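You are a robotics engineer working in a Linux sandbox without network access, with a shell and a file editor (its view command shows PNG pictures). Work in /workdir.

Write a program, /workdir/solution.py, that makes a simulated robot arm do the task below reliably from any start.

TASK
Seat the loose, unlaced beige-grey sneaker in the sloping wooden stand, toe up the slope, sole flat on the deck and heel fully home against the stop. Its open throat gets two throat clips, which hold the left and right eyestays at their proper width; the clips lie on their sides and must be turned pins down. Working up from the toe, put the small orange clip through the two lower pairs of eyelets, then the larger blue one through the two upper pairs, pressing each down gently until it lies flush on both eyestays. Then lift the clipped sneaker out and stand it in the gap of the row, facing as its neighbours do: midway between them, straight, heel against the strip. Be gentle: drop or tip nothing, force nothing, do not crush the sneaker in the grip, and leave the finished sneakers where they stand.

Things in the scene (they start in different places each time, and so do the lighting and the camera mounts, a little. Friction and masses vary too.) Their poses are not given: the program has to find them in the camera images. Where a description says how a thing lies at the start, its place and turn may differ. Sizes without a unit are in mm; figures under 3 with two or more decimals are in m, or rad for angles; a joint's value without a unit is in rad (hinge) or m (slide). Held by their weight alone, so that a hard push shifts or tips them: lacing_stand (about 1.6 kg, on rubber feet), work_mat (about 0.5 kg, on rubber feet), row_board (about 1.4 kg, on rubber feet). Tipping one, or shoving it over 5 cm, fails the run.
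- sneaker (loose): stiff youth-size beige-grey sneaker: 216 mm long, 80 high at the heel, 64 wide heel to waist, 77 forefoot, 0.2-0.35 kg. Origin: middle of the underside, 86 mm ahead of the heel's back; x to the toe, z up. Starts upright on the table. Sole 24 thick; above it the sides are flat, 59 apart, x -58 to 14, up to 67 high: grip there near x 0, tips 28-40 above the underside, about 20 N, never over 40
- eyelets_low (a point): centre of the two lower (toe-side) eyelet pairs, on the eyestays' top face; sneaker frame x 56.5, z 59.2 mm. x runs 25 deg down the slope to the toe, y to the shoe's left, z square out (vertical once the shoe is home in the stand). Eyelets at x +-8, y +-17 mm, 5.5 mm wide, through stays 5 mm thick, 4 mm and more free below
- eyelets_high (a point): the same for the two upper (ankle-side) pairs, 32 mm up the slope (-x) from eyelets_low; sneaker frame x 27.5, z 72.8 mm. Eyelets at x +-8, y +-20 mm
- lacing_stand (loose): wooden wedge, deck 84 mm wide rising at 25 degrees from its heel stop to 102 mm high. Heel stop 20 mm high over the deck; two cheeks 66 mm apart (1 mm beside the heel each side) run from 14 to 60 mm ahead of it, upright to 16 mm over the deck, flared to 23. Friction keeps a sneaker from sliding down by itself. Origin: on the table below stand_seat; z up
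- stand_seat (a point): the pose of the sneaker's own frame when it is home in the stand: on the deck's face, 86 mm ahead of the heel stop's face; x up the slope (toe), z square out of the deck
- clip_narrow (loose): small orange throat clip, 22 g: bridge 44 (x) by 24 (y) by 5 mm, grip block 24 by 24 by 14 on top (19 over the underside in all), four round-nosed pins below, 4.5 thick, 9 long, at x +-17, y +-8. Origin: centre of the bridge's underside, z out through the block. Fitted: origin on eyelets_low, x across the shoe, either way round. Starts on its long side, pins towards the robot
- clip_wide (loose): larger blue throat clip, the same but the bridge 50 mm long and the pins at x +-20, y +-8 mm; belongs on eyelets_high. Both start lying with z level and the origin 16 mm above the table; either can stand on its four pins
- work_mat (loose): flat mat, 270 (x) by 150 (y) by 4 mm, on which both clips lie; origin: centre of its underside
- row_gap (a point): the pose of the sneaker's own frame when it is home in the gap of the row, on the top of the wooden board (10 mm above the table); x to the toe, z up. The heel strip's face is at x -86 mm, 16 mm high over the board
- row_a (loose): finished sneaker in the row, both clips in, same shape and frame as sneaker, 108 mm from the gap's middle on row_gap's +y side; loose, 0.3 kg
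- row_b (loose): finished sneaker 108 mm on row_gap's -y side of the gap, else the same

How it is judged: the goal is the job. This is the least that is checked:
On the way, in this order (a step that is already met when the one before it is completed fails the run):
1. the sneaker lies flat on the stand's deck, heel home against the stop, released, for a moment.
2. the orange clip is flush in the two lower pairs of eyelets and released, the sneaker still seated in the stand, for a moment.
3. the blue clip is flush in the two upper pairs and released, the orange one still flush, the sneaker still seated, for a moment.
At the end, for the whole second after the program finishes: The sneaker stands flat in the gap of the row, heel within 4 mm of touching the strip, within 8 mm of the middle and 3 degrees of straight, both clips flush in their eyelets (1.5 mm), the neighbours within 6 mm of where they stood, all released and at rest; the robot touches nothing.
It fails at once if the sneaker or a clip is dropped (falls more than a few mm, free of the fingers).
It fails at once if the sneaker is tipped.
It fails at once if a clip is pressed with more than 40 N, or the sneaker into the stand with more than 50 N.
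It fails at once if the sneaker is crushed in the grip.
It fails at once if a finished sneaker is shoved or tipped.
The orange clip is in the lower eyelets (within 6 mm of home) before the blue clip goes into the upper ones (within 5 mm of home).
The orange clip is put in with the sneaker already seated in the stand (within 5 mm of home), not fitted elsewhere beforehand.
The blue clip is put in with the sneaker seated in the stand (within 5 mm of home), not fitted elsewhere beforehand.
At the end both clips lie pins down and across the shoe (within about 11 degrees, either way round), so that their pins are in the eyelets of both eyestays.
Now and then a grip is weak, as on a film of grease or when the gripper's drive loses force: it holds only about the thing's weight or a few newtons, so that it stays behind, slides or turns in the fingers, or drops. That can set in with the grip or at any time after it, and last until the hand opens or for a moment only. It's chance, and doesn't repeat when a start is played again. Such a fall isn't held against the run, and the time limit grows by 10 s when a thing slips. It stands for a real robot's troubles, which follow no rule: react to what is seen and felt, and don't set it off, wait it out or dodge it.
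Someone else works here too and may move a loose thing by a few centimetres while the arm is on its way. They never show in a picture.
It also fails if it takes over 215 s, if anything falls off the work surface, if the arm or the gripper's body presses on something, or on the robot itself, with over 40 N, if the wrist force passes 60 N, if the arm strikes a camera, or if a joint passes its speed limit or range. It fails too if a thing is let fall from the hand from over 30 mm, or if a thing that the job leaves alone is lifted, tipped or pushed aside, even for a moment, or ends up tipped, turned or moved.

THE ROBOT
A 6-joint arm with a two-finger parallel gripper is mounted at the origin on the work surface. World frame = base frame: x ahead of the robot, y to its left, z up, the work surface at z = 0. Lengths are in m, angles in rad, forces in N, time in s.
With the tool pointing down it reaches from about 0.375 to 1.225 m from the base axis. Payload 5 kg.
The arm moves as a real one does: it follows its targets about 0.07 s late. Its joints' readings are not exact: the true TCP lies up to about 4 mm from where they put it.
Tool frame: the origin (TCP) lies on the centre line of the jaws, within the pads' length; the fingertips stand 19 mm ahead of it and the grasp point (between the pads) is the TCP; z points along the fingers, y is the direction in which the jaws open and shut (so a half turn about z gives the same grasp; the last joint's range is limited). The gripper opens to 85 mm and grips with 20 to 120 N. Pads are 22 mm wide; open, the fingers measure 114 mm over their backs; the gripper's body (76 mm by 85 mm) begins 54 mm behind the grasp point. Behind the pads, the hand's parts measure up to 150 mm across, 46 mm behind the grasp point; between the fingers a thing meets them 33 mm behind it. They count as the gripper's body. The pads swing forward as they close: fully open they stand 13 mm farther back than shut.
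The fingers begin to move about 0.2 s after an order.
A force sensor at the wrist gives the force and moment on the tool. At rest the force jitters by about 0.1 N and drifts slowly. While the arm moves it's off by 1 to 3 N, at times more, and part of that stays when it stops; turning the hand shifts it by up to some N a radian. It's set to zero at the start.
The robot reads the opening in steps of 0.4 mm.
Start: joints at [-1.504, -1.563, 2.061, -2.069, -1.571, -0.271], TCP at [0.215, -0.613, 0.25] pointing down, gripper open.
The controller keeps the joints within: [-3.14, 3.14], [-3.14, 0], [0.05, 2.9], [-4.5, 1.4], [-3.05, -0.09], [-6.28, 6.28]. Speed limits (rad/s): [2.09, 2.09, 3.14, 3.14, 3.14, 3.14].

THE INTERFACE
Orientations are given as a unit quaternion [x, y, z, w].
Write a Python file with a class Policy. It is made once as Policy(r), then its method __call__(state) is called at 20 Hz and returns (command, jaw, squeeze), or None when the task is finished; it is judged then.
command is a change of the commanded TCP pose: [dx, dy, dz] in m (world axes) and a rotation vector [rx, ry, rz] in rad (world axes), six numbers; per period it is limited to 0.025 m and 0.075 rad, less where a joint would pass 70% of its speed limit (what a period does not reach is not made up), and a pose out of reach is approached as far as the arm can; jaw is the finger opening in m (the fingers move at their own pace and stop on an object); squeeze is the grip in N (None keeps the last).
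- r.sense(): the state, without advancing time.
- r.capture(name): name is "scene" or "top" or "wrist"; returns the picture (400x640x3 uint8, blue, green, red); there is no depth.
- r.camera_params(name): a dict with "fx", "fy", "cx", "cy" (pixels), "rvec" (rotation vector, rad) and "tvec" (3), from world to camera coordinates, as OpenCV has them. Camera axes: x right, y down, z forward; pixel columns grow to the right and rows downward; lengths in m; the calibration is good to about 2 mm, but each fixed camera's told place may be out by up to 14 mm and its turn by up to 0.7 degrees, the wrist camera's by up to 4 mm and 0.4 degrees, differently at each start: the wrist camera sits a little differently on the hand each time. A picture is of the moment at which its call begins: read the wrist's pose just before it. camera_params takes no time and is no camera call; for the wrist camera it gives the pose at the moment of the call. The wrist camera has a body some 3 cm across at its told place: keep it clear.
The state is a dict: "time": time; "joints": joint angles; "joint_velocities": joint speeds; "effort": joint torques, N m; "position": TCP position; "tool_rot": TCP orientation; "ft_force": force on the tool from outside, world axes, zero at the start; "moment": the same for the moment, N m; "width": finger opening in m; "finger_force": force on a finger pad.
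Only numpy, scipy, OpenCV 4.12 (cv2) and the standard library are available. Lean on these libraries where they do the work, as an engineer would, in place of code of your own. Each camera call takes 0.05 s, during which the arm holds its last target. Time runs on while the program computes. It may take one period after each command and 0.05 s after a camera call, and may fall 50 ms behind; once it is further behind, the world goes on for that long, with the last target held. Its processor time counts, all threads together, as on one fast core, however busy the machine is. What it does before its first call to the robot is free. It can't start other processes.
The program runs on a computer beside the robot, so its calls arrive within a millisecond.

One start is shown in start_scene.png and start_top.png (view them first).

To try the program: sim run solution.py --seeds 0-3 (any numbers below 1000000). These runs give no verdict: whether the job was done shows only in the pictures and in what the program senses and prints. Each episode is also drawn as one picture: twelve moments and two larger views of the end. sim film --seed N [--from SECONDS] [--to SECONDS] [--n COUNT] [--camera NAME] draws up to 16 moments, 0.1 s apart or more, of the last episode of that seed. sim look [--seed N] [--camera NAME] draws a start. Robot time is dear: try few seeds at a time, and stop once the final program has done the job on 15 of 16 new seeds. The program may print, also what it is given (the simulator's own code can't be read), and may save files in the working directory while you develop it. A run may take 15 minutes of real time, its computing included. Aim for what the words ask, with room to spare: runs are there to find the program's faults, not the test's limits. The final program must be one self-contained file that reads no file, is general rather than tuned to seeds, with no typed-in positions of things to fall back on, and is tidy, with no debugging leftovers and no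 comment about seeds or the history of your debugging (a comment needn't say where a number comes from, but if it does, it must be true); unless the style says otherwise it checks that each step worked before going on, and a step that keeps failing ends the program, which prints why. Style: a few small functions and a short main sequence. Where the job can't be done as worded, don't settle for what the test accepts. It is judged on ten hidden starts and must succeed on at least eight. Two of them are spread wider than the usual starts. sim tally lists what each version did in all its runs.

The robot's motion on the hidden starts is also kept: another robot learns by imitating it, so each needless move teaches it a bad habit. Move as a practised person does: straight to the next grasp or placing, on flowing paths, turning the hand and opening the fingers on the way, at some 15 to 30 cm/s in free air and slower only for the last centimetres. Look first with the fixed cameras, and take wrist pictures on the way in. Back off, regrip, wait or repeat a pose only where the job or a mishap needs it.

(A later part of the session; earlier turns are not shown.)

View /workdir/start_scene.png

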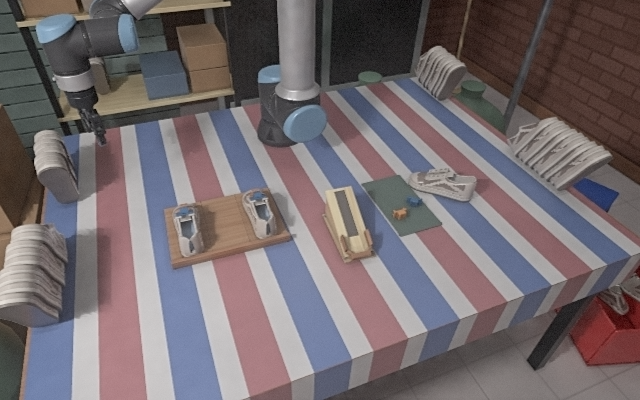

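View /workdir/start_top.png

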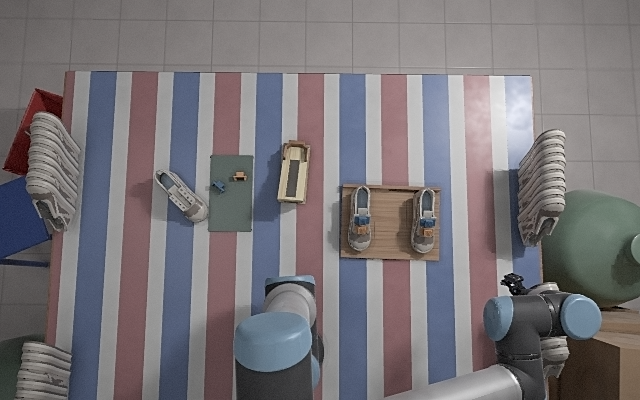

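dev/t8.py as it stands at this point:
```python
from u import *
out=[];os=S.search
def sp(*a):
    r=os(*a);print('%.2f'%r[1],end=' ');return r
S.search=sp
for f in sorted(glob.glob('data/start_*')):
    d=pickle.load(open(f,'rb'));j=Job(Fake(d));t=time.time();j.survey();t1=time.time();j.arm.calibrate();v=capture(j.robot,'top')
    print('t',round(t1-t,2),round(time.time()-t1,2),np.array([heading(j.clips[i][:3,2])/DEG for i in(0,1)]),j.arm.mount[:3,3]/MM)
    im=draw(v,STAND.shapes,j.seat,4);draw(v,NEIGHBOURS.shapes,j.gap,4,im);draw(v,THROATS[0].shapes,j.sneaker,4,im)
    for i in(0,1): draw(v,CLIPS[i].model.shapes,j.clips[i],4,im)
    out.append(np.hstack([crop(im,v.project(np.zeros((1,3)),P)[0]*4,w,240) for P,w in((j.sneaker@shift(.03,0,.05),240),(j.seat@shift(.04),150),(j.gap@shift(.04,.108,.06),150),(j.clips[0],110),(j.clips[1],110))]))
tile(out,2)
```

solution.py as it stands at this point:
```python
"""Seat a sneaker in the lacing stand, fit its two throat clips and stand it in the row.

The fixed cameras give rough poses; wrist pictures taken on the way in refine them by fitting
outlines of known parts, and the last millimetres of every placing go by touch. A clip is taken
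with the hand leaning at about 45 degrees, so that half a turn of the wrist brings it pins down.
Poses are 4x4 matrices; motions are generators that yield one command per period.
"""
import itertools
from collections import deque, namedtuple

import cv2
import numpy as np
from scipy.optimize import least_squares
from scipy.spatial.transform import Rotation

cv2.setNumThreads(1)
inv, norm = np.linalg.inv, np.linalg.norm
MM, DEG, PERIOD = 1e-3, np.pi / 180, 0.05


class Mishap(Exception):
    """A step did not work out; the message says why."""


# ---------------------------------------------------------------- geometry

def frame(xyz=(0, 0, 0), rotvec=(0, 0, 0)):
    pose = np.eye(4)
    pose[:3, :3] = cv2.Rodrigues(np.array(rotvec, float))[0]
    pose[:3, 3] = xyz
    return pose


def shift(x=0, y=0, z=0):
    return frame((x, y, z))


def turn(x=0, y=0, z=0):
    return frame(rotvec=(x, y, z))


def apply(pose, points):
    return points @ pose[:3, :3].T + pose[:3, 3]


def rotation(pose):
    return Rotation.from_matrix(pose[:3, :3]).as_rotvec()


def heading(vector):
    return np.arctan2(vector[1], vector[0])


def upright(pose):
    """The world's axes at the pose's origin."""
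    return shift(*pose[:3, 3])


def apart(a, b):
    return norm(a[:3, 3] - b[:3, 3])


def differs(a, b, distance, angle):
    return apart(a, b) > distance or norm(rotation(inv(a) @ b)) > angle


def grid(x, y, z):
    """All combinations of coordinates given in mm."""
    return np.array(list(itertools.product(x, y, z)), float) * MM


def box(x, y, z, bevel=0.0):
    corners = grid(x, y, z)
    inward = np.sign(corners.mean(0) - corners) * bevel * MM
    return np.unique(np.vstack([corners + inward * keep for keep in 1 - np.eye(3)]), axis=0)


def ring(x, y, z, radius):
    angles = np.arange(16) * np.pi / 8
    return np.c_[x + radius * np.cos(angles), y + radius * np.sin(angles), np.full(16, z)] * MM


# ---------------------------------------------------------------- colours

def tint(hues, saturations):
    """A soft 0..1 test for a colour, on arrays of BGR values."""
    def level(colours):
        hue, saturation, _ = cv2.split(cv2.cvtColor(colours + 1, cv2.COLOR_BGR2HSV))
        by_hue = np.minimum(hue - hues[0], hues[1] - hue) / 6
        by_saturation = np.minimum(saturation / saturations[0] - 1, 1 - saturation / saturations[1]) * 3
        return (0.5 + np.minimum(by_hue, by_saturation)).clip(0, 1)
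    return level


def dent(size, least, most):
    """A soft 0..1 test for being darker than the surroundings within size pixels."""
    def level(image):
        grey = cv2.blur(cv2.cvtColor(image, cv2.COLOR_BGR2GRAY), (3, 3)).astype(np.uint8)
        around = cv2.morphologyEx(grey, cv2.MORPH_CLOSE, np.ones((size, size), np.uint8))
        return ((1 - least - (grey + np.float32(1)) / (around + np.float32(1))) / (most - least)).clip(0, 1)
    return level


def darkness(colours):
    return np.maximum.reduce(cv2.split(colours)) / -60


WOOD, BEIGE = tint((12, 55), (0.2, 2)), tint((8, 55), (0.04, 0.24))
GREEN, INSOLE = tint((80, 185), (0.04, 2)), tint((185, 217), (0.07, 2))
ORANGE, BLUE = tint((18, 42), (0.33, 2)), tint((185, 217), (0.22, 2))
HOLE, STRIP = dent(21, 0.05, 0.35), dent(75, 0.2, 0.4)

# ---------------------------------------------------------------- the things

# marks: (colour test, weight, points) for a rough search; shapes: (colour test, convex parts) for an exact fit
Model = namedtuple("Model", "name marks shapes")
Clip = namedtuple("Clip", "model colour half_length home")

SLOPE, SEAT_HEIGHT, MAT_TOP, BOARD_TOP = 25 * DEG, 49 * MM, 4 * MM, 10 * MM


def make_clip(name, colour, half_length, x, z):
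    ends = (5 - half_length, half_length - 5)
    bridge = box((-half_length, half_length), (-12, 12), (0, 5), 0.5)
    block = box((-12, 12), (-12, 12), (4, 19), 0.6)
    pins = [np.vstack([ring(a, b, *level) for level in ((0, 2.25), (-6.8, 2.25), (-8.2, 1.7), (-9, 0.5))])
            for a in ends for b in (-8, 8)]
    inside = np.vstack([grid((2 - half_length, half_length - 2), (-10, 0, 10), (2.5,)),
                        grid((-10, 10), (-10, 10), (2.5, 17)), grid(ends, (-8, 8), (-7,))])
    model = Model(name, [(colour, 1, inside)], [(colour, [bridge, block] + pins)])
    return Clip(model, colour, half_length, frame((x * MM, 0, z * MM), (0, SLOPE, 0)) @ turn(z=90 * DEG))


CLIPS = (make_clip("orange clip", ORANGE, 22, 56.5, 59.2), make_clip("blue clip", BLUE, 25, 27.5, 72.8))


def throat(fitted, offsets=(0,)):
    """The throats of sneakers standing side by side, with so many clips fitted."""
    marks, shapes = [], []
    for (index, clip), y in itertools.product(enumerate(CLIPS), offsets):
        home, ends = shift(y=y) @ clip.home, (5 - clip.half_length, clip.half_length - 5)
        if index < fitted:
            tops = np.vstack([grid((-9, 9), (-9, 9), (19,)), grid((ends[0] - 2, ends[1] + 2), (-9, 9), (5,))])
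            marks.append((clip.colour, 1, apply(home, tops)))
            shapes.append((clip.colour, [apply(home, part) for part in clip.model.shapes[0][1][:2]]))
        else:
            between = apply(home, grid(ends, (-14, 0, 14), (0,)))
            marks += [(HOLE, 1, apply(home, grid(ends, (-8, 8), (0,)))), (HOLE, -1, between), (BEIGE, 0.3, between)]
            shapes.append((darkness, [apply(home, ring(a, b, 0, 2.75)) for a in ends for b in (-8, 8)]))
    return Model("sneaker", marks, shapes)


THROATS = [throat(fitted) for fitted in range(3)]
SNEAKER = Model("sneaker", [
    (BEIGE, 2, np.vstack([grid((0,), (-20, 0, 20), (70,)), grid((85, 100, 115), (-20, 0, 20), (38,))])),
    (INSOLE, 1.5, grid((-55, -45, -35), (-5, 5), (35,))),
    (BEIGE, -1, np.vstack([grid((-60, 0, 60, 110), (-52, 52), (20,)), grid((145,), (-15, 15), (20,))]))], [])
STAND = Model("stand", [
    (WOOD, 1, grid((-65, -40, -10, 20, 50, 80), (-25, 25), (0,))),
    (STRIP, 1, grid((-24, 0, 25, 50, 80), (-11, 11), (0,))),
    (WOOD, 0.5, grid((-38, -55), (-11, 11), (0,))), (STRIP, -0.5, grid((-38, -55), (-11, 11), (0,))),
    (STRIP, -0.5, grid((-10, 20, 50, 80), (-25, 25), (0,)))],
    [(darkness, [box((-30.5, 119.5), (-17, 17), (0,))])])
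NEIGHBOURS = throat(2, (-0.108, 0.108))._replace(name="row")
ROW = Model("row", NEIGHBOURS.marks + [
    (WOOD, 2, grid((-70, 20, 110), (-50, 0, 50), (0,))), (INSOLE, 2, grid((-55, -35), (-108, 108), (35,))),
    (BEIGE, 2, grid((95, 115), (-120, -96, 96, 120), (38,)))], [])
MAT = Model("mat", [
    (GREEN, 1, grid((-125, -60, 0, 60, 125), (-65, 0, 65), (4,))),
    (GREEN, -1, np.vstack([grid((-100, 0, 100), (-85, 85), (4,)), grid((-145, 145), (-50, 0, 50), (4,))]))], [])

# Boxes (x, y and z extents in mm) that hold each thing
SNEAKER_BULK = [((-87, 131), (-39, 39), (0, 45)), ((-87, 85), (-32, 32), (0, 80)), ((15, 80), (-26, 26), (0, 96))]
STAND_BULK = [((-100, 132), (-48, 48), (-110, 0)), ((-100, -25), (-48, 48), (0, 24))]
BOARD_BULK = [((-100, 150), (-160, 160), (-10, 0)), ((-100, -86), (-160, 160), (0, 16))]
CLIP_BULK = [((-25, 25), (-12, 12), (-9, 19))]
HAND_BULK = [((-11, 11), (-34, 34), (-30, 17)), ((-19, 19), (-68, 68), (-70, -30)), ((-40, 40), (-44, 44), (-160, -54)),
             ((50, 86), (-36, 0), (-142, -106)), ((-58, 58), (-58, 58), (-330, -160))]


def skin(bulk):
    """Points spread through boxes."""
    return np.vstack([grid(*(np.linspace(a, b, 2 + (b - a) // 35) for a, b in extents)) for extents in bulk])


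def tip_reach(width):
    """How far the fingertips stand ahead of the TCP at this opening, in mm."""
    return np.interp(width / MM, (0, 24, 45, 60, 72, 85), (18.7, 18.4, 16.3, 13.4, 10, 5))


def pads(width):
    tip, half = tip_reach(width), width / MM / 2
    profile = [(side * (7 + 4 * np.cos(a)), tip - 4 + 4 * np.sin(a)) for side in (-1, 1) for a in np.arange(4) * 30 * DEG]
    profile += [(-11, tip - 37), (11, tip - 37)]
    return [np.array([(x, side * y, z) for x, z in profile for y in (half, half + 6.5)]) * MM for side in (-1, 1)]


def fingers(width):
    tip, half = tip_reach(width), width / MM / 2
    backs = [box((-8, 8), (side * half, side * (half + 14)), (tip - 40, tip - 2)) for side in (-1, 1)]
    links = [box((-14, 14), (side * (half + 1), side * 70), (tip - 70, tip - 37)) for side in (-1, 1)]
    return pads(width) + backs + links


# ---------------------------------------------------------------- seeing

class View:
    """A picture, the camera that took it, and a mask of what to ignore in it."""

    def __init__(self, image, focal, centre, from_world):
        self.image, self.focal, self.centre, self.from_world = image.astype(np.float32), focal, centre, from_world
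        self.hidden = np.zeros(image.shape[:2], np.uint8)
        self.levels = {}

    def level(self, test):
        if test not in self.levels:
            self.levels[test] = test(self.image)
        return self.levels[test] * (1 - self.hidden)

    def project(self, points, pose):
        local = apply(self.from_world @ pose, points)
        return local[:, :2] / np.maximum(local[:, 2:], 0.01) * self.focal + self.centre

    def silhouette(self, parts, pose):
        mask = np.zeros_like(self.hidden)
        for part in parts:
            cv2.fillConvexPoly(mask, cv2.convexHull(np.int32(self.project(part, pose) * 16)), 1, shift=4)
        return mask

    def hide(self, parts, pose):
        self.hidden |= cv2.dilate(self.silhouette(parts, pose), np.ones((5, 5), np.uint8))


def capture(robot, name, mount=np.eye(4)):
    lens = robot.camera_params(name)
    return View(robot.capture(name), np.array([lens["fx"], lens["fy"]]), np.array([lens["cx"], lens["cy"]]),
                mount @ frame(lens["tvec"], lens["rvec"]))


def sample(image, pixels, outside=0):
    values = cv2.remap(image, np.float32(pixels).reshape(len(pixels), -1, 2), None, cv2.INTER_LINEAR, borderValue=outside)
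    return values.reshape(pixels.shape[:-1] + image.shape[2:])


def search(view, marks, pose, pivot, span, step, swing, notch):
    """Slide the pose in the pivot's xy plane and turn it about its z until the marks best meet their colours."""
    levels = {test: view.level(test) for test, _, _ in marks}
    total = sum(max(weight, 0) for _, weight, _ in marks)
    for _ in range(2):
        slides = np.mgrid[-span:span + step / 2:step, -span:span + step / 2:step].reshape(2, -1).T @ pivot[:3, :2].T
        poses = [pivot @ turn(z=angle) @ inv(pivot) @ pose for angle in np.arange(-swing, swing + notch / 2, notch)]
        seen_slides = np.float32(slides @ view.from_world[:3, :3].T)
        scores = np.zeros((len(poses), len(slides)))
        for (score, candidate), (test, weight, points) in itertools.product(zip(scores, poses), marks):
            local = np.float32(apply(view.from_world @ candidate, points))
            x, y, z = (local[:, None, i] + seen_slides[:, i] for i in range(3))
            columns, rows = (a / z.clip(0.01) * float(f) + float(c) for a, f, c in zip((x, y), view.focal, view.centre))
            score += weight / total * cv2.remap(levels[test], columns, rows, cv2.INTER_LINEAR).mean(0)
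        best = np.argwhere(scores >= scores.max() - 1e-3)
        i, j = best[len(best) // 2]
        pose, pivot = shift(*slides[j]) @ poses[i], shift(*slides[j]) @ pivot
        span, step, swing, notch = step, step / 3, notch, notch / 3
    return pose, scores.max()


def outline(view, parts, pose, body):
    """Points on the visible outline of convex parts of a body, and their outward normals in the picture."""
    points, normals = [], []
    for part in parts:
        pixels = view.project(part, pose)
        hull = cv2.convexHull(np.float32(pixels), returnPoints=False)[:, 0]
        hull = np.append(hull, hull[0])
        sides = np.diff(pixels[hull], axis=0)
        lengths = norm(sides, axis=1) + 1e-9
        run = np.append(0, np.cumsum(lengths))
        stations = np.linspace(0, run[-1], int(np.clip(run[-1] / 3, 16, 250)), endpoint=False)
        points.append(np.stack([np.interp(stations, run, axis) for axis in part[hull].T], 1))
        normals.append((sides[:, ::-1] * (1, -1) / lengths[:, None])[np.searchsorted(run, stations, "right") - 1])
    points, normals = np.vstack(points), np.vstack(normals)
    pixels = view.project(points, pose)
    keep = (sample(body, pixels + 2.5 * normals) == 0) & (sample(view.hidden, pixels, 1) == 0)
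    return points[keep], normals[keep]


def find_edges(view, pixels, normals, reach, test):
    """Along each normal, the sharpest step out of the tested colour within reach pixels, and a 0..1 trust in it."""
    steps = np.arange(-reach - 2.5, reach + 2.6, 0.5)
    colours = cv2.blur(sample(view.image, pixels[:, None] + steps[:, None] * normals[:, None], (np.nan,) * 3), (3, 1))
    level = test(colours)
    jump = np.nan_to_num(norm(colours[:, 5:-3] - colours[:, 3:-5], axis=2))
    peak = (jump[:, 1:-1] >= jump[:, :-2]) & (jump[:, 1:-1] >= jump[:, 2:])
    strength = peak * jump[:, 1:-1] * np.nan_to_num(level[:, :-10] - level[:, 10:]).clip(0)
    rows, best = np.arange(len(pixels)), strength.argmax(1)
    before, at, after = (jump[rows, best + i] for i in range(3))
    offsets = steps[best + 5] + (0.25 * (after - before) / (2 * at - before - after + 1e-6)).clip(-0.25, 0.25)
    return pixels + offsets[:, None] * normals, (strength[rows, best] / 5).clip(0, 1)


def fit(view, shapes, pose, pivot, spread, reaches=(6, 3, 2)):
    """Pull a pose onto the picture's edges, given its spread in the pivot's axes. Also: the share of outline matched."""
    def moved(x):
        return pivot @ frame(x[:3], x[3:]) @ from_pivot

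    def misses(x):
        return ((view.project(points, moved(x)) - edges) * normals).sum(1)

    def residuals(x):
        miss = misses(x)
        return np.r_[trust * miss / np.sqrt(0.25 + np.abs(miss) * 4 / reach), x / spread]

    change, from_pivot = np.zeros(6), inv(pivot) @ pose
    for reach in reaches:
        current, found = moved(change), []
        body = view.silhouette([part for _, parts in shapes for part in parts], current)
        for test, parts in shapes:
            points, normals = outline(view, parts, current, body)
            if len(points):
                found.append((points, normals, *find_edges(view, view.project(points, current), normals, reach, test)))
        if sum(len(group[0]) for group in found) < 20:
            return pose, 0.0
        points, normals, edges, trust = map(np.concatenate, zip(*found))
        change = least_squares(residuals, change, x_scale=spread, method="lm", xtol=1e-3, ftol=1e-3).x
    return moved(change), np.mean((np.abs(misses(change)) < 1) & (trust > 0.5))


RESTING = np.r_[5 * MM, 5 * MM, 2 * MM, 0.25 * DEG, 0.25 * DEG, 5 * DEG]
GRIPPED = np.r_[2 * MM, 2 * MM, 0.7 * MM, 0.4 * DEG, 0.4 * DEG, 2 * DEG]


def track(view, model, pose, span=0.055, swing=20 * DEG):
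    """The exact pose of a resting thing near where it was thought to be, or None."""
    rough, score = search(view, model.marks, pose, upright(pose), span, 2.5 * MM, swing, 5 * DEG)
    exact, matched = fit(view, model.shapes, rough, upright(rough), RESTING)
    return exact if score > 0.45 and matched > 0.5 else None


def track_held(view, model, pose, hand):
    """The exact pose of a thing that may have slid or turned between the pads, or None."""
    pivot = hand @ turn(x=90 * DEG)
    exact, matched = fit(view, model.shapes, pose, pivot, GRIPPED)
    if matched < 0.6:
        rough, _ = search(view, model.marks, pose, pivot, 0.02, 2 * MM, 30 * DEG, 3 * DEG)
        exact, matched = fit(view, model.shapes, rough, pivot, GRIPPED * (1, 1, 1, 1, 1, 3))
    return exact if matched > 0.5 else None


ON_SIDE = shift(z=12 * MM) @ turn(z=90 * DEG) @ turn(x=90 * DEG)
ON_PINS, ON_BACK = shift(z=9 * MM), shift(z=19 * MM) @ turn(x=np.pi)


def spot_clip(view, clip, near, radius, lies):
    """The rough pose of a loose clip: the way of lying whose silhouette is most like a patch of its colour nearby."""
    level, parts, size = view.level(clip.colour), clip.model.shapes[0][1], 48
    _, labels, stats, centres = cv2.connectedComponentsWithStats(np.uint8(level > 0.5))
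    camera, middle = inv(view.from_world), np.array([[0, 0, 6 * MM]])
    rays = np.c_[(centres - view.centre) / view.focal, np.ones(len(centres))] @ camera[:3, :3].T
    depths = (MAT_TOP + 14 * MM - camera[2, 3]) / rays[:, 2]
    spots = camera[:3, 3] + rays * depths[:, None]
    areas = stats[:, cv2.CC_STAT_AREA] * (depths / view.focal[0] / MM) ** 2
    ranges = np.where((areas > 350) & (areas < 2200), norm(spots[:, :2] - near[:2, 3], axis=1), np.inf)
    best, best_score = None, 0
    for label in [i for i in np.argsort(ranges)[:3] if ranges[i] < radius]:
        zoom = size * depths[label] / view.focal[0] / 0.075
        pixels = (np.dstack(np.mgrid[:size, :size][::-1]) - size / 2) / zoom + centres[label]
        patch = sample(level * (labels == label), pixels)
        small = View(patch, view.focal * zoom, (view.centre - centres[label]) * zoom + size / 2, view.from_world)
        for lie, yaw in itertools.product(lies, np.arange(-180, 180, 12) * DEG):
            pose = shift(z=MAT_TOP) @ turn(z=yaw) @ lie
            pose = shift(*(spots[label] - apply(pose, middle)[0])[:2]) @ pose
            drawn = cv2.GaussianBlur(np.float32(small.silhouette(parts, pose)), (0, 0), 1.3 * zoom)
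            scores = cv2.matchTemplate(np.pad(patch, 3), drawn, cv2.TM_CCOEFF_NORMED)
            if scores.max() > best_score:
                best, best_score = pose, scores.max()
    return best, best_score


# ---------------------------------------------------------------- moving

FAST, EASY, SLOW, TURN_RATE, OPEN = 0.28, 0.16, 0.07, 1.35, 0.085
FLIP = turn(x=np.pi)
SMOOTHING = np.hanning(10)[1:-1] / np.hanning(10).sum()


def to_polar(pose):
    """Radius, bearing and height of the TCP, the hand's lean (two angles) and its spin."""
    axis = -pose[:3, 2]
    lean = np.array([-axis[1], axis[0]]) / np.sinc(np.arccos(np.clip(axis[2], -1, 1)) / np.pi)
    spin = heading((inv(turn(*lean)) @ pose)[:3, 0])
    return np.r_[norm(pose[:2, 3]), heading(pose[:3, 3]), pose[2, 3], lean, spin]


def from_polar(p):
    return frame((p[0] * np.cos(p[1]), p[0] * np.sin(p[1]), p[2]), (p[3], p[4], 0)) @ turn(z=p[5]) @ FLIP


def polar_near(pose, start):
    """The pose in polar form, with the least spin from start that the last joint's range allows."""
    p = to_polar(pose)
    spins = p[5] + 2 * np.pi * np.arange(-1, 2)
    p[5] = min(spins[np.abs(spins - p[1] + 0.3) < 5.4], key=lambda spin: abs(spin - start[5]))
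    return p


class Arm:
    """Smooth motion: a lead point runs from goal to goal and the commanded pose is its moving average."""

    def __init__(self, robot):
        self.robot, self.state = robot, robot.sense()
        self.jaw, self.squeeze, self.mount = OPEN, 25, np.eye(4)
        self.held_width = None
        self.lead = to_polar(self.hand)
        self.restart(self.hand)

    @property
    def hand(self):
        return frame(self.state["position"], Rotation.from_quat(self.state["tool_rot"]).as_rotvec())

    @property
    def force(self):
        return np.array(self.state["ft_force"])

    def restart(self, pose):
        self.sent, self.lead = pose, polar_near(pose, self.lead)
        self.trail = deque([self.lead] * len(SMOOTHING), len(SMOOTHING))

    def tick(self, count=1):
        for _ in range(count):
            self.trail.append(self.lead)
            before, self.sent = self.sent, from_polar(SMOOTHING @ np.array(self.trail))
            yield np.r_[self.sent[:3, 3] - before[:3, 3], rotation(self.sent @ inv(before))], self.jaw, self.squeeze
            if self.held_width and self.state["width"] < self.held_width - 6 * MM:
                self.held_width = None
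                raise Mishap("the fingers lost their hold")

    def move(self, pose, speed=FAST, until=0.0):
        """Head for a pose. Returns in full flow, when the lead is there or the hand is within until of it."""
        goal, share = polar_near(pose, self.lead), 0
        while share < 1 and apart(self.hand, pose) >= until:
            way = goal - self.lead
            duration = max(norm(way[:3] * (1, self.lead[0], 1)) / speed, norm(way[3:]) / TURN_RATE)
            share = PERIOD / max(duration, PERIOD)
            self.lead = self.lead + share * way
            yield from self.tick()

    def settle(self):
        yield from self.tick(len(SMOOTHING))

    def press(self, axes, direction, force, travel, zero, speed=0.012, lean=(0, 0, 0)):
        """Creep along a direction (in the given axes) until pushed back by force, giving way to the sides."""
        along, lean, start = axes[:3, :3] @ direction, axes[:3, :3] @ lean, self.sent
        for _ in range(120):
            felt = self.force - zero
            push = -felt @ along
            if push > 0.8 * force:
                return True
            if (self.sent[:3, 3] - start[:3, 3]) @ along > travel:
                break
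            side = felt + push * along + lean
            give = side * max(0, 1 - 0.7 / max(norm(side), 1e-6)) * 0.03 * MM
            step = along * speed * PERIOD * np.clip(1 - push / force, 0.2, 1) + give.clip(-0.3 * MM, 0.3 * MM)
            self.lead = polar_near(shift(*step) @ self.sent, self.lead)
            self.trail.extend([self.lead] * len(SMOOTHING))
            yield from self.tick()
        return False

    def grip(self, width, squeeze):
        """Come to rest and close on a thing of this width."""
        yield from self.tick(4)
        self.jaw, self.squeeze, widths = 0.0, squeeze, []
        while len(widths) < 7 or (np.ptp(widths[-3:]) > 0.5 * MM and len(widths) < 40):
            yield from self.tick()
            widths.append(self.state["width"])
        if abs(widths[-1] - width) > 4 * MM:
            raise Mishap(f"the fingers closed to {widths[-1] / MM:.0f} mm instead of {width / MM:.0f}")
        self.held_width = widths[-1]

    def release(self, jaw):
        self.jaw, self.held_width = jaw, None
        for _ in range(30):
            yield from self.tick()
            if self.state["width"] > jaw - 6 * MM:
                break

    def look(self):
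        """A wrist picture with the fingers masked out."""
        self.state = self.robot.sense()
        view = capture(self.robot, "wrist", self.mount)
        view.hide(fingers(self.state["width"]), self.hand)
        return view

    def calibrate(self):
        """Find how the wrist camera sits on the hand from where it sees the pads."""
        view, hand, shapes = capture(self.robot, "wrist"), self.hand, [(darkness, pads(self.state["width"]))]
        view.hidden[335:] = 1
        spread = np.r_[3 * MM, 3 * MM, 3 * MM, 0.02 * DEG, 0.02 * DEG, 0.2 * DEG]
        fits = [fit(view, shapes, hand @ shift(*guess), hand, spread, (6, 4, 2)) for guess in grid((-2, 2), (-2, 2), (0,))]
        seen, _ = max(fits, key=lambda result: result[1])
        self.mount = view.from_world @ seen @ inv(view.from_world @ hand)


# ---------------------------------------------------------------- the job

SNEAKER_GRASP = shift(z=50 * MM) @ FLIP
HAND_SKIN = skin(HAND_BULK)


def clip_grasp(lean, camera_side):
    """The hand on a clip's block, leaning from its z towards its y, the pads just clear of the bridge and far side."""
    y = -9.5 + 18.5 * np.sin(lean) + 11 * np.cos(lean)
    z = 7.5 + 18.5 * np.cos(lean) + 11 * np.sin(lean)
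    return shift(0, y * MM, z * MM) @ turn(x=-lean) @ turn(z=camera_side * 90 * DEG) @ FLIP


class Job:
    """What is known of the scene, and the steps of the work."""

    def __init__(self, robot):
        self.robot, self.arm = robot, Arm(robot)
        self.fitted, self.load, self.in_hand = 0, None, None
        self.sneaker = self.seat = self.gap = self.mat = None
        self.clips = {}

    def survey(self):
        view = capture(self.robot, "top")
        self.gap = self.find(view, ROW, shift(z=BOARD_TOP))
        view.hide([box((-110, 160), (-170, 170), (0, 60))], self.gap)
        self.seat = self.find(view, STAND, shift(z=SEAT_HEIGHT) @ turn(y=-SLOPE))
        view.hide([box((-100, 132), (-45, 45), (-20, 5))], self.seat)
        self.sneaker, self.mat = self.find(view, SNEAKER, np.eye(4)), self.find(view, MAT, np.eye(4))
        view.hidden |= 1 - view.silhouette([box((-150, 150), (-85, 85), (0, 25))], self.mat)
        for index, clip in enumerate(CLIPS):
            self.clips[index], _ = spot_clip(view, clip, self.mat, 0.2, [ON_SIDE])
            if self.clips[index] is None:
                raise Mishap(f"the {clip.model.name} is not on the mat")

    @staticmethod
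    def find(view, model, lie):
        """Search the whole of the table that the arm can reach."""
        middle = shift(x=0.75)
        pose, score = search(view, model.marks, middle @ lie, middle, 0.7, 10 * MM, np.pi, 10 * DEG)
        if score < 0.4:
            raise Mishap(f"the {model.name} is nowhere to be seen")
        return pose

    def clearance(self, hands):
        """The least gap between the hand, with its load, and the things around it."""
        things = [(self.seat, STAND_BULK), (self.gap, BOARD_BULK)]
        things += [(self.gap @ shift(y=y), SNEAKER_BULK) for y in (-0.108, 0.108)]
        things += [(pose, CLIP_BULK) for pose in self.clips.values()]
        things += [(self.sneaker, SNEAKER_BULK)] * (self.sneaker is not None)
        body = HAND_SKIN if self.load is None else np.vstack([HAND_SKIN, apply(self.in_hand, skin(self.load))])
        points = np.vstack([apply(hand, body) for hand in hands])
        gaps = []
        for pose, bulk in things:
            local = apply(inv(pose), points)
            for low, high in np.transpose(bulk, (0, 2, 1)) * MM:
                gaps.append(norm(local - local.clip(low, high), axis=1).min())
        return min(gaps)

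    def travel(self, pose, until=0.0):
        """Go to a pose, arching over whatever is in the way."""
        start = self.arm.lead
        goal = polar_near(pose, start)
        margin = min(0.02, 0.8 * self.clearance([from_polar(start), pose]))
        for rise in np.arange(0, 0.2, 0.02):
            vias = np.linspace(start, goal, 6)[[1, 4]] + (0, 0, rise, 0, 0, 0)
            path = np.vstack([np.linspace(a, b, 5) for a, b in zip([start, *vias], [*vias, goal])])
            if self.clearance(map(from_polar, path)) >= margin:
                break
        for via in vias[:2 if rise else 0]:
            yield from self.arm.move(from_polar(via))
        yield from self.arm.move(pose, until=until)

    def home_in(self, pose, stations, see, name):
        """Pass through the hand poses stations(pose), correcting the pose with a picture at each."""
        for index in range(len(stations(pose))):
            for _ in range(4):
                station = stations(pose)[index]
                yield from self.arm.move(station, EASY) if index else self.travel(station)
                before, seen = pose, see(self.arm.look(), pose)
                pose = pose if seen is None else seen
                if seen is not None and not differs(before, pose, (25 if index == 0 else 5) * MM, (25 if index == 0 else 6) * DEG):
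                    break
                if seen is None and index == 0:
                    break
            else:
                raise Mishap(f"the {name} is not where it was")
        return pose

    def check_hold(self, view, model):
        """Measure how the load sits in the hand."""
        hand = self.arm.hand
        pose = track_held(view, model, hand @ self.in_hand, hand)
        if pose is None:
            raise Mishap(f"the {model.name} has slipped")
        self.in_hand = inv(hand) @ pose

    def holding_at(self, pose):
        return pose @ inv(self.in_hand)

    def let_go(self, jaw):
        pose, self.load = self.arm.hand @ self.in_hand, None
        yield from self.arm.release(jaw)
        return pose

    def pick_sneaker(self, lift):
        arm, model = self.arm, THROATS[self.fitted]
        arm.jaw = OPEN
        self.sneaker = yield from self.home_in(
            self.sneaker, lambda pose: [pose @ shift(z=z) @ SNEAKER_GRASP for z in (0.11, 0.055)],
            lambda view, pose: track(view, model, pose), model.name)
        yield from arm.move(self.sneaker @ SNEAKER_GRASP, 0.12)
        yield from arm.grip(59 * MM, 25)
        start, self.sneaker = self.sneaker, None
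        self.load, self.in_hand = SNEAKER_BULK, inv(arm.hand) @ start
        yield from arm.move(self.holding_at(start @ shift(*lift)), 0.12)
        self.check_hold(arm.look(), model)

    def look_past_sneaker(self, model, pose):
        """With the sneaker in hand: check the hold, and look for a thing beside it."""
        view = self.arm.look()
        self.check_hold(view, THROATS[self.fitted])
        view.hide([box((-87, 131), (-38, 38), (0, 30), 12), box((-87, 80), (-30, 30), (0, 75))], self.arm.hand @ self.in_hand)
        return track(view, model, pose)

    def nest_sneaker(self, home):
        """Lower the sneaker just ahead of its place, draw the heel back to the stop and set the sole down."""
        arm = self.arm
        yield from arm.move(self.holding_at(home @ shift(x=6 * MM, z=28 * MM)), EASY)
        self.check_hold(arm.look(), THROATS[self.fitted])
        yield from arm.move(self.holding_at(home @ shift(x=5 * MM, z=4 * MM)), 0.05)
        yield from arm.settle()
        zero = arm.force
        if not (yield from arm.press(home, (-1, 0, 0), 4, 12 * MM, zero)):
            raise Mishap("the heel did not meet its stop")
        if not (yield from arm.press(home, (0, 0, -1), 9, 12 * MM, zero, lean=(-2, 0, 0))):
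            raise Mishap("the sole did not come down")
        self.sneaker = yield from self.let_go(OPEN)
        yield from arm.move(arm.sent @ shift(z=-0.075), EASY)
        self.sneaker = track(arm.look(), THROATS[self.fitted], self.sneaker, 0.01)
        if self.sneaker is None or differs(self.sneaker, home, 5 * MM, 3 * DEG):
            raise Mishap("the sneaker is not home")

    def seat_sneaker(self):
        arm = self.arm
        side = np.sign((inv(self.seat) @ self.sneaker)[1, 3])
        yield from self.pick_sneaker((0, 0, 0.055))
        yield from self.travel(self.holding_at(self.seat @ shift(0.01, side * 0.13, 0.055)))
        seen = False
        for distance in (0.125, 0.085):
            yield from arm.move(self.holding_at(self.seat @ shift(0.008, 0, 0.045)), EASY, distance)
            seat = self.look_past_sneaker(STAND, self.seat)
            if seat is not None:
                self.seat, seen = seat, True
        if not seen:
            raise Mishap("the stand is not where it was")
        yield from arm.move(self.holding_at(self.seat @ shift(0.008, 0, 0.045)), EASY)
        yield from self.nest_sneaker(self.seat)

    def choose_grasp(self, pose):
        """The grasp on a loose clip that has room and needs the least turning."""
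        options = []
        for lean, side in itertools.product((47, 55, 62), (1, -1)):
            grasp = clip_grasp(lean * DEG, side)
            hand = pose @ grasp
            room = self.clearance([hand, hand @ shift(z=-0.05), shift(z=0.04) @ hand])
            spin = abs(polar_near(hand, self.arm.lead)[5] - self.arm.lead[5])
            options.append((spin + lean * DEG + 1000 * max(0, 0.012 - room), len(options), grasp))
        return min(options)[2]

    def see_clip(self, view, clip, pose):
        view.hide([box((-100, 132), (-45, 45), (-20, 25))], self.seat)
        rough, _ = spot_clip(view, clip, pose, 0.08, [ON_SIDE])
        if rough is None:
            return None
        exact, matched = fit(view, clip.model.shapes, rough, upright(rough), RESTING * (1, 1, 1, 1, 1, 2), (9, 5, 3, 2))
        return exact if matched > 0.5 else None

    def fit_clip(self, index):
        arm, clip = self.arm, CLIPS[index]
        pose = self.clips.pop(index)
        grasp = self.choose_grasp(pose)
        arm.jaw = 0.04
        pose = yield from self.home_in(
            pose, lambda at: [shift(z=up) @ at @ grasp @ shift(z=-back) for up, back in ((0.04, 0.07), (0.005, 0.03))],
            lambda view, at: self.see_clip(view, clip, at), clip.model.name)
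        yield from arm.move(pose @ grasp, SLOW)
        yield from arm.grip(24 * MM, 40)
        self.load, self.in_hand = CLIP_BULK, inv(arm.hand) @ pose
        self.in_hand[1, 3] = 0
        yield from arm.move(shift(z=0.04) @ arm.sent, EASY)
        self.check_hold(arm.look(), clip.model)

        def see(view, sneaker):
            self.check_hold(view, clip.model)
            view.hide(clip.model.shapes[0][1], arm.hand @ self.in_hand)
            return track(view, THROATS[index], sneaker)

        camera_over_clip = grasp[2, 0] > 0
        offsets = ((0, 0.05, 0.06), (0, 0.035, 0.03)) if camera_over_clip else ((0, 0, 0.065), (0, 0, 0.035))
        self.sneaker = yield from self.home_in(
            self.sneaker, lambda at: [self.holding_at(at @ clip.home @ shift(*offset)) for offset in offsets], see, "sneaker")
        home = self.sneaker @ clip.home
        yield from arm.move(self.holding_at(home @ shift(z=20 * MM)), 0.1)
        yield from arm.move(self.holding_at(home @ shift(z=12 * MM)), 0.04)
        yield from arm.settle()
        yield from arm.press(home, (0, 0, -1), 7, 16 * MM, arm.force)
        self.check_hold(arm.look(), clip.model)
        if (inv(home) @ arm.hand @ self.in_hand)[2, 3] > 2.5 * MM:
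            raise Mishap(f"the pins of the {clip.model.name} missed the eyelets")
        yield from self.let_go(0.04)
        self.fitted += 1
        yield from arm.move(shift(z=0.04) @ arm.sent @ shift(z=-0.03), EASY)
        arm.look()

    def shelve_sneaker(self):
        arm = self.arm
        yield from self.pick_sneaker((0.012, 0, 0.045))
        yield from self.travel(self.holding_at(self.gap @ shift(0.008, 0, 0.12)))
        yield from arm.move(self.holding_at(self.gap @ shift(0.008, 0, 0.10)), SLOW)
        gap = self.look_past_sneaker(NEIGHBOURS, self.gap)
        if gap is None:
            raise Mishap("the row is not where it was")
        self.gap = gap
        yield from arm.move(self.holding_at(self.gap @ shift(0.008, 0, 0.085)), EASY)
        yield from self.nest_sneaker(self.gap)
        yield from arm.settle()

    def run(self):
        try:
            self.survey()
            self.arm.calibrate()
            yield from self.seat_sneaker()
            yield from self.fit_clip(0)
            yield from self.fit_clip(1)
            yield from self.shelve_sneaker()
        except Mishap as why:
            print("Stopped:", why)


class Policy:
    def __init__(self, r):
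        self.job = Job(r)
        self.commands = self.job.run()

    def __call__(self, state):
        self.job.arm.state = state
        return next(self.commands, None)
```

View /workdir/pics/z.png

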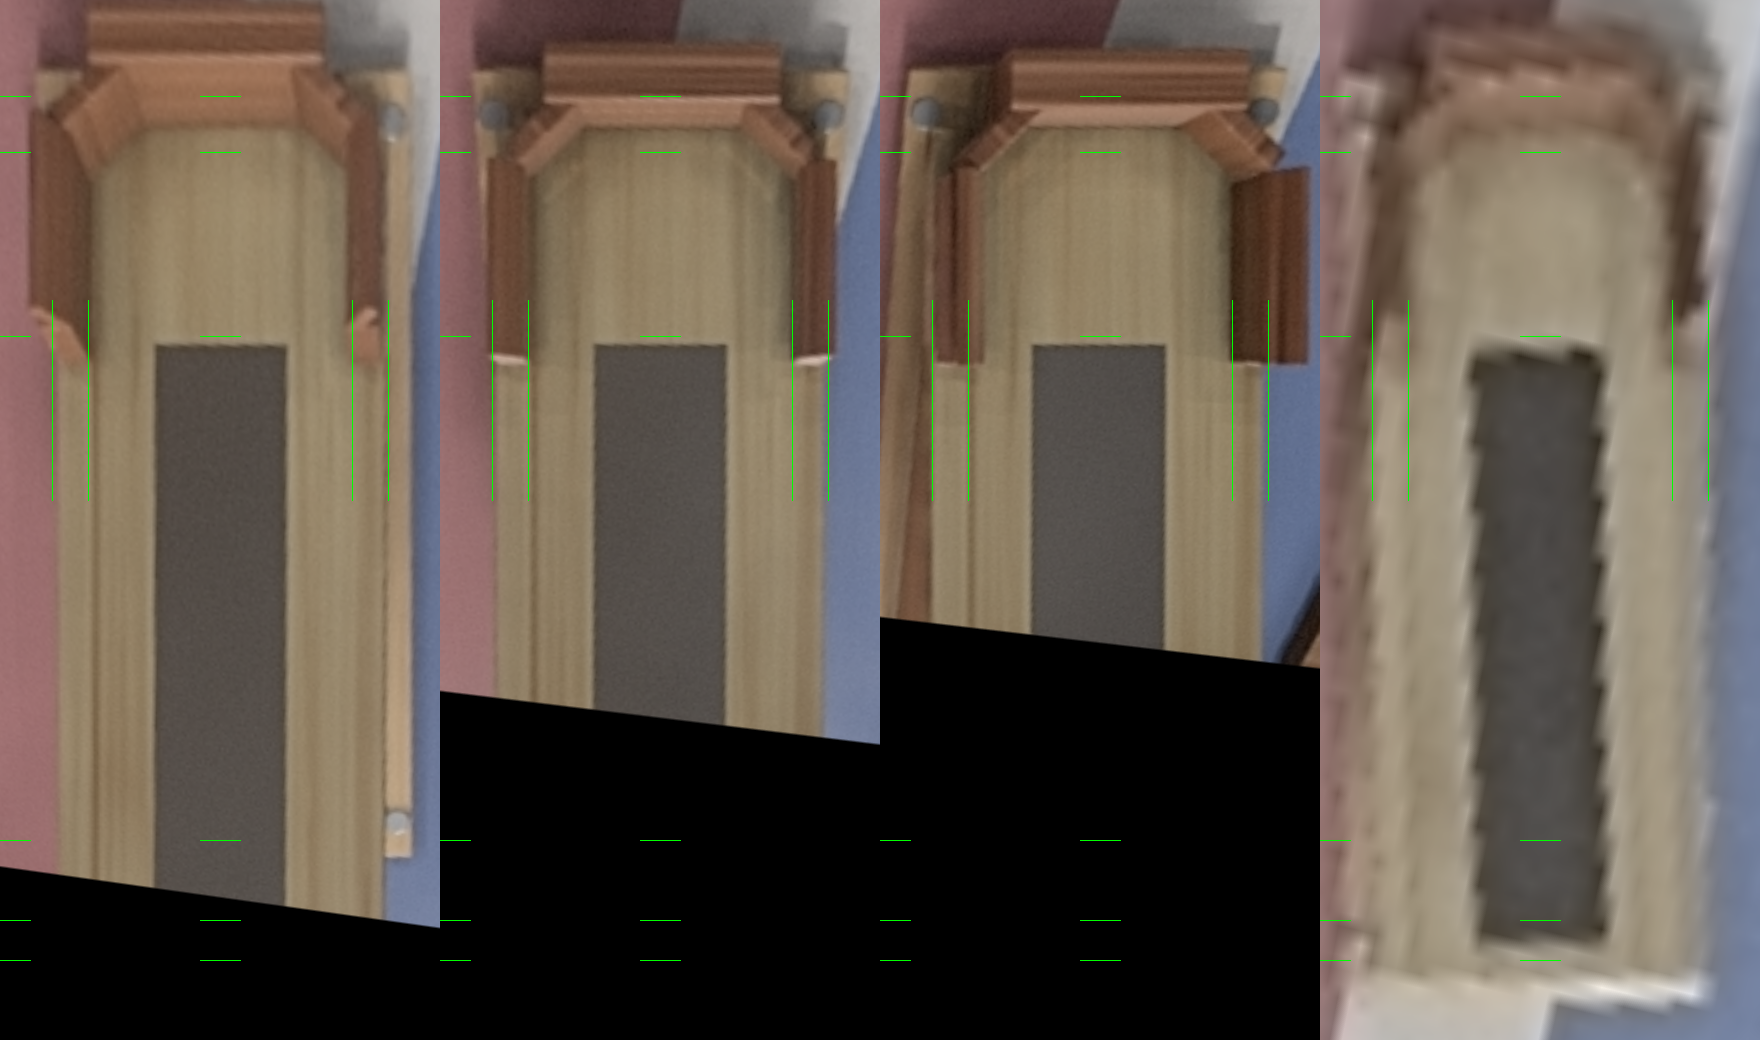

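```bash
cd /workdir; python3 - <<'E'
s=open('/workdir/solution.py').read()
a=s.index("def tint");b=s.index("def dent")
s=s[:a]+'''def tint(hues, faint, full, most=2.0):
    """A soft 0..1 test for a range of hues, growing with saturation from faint to full, on arrays of BGR values."""
    def level(colours):
        hue, saturation, _ = cv2.split(cv2.cvtColor(colours + 1, cv2.COLOR_BGR2HSV))
        by_hue = np.minimum(hue - hues[0], hues[1] - hue) / 6 + 0.5
        by_saturation = np.minimum((saturation - faint) / (full - faint), (most - saturation) / 0.08)
        return np.minimum(by_hue, by_saturation).clip(0, 1)
    return level


'''+s[b:]
a=s.index("WOOD, BEIGE =");b=s.index("HOLE, STRIP")
s=s[:a]+'''WOOD, BEIGE = tint((12, 55), 0.16, 0.24), tint((8, 55), 0.03, 0.055, 0.28)
GREEN, INSOLE = tint((80, 185), 0.03, 0.05), tint((185, 217), 0.05, 0.09)
ORANGE, BLUE = tint((15, 50), 0.13, 0.5), tint((185, 217), 0.13, 0.36)
'''+s[b:]
s=s.replace("np.uint8(level > 0.5)","np.uint8(level > 0.25)")
open('/workdir/solution.py','w').write(s)
E
python3 dev/t8.py
```

View /workdir/pics/z.png

```text
0.69 0.77 0.97 0.93 t 0.88 0.04 [ 24. 120.] [-2.43  0.68 -0.61]
0.78 0.72 0.83 0.93 t 0.84 0.04 [144.  36.] [ 1.26  1.43 -0.92]
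0.77 0.77 0.95 0.92 t 0.86 0.04 [  24. -108.] [ 0.35 -0.73 -2.26]
0.79 0.68 0.98 0.93 t 0.85 0.04 [12. 48.] [1.14 1.81 0.65]
0.78 0.74 0.92 0.95 t 0.85 0.04 [-180.  132.] [ 0.27 -2.77  2.12]
0.75 0.94 0.99 0.82 t 0.84 0.04 [168.  36.] [ 1.35 -4.17  0.05]
0.69 0.83 0.97 0.93 t 0.85 0.04 [  48. -168.] [ 1.41  0.01 -3.39]
0.79 0.89 0.89 0.99 t 0.86 0.04 [168.  12.] [-1.02 -0.51 -1.52]
0.78 0.77 0.90 1.00 t 0.88 0.04 [168.  24.] [-0.89  0.33 -1.11]
0.78 0.78 0.91 1.00 t 0.88 0.04 [36. 12.] [ 1.85 -0.72 -1.59]
0.75 0.80 0.92 0.91 t 0.86 0.04 [-180. -108.] [-2.29  0.71  1.92]
0.76 0.74 0.86 1.00 t 0.86 0.04 [  24. -108.] [1.65 1.58 1.33]
0.72 0.77 0.95 0.99 t 0.85 0.04 [-156.  -24.] [ 0.11 -1.51 -3.25]
0.74 0.79 0.90 0.93 t 0.85 0.04 [-12. 108.] [ 2.46 -0.4  -2.46]
```

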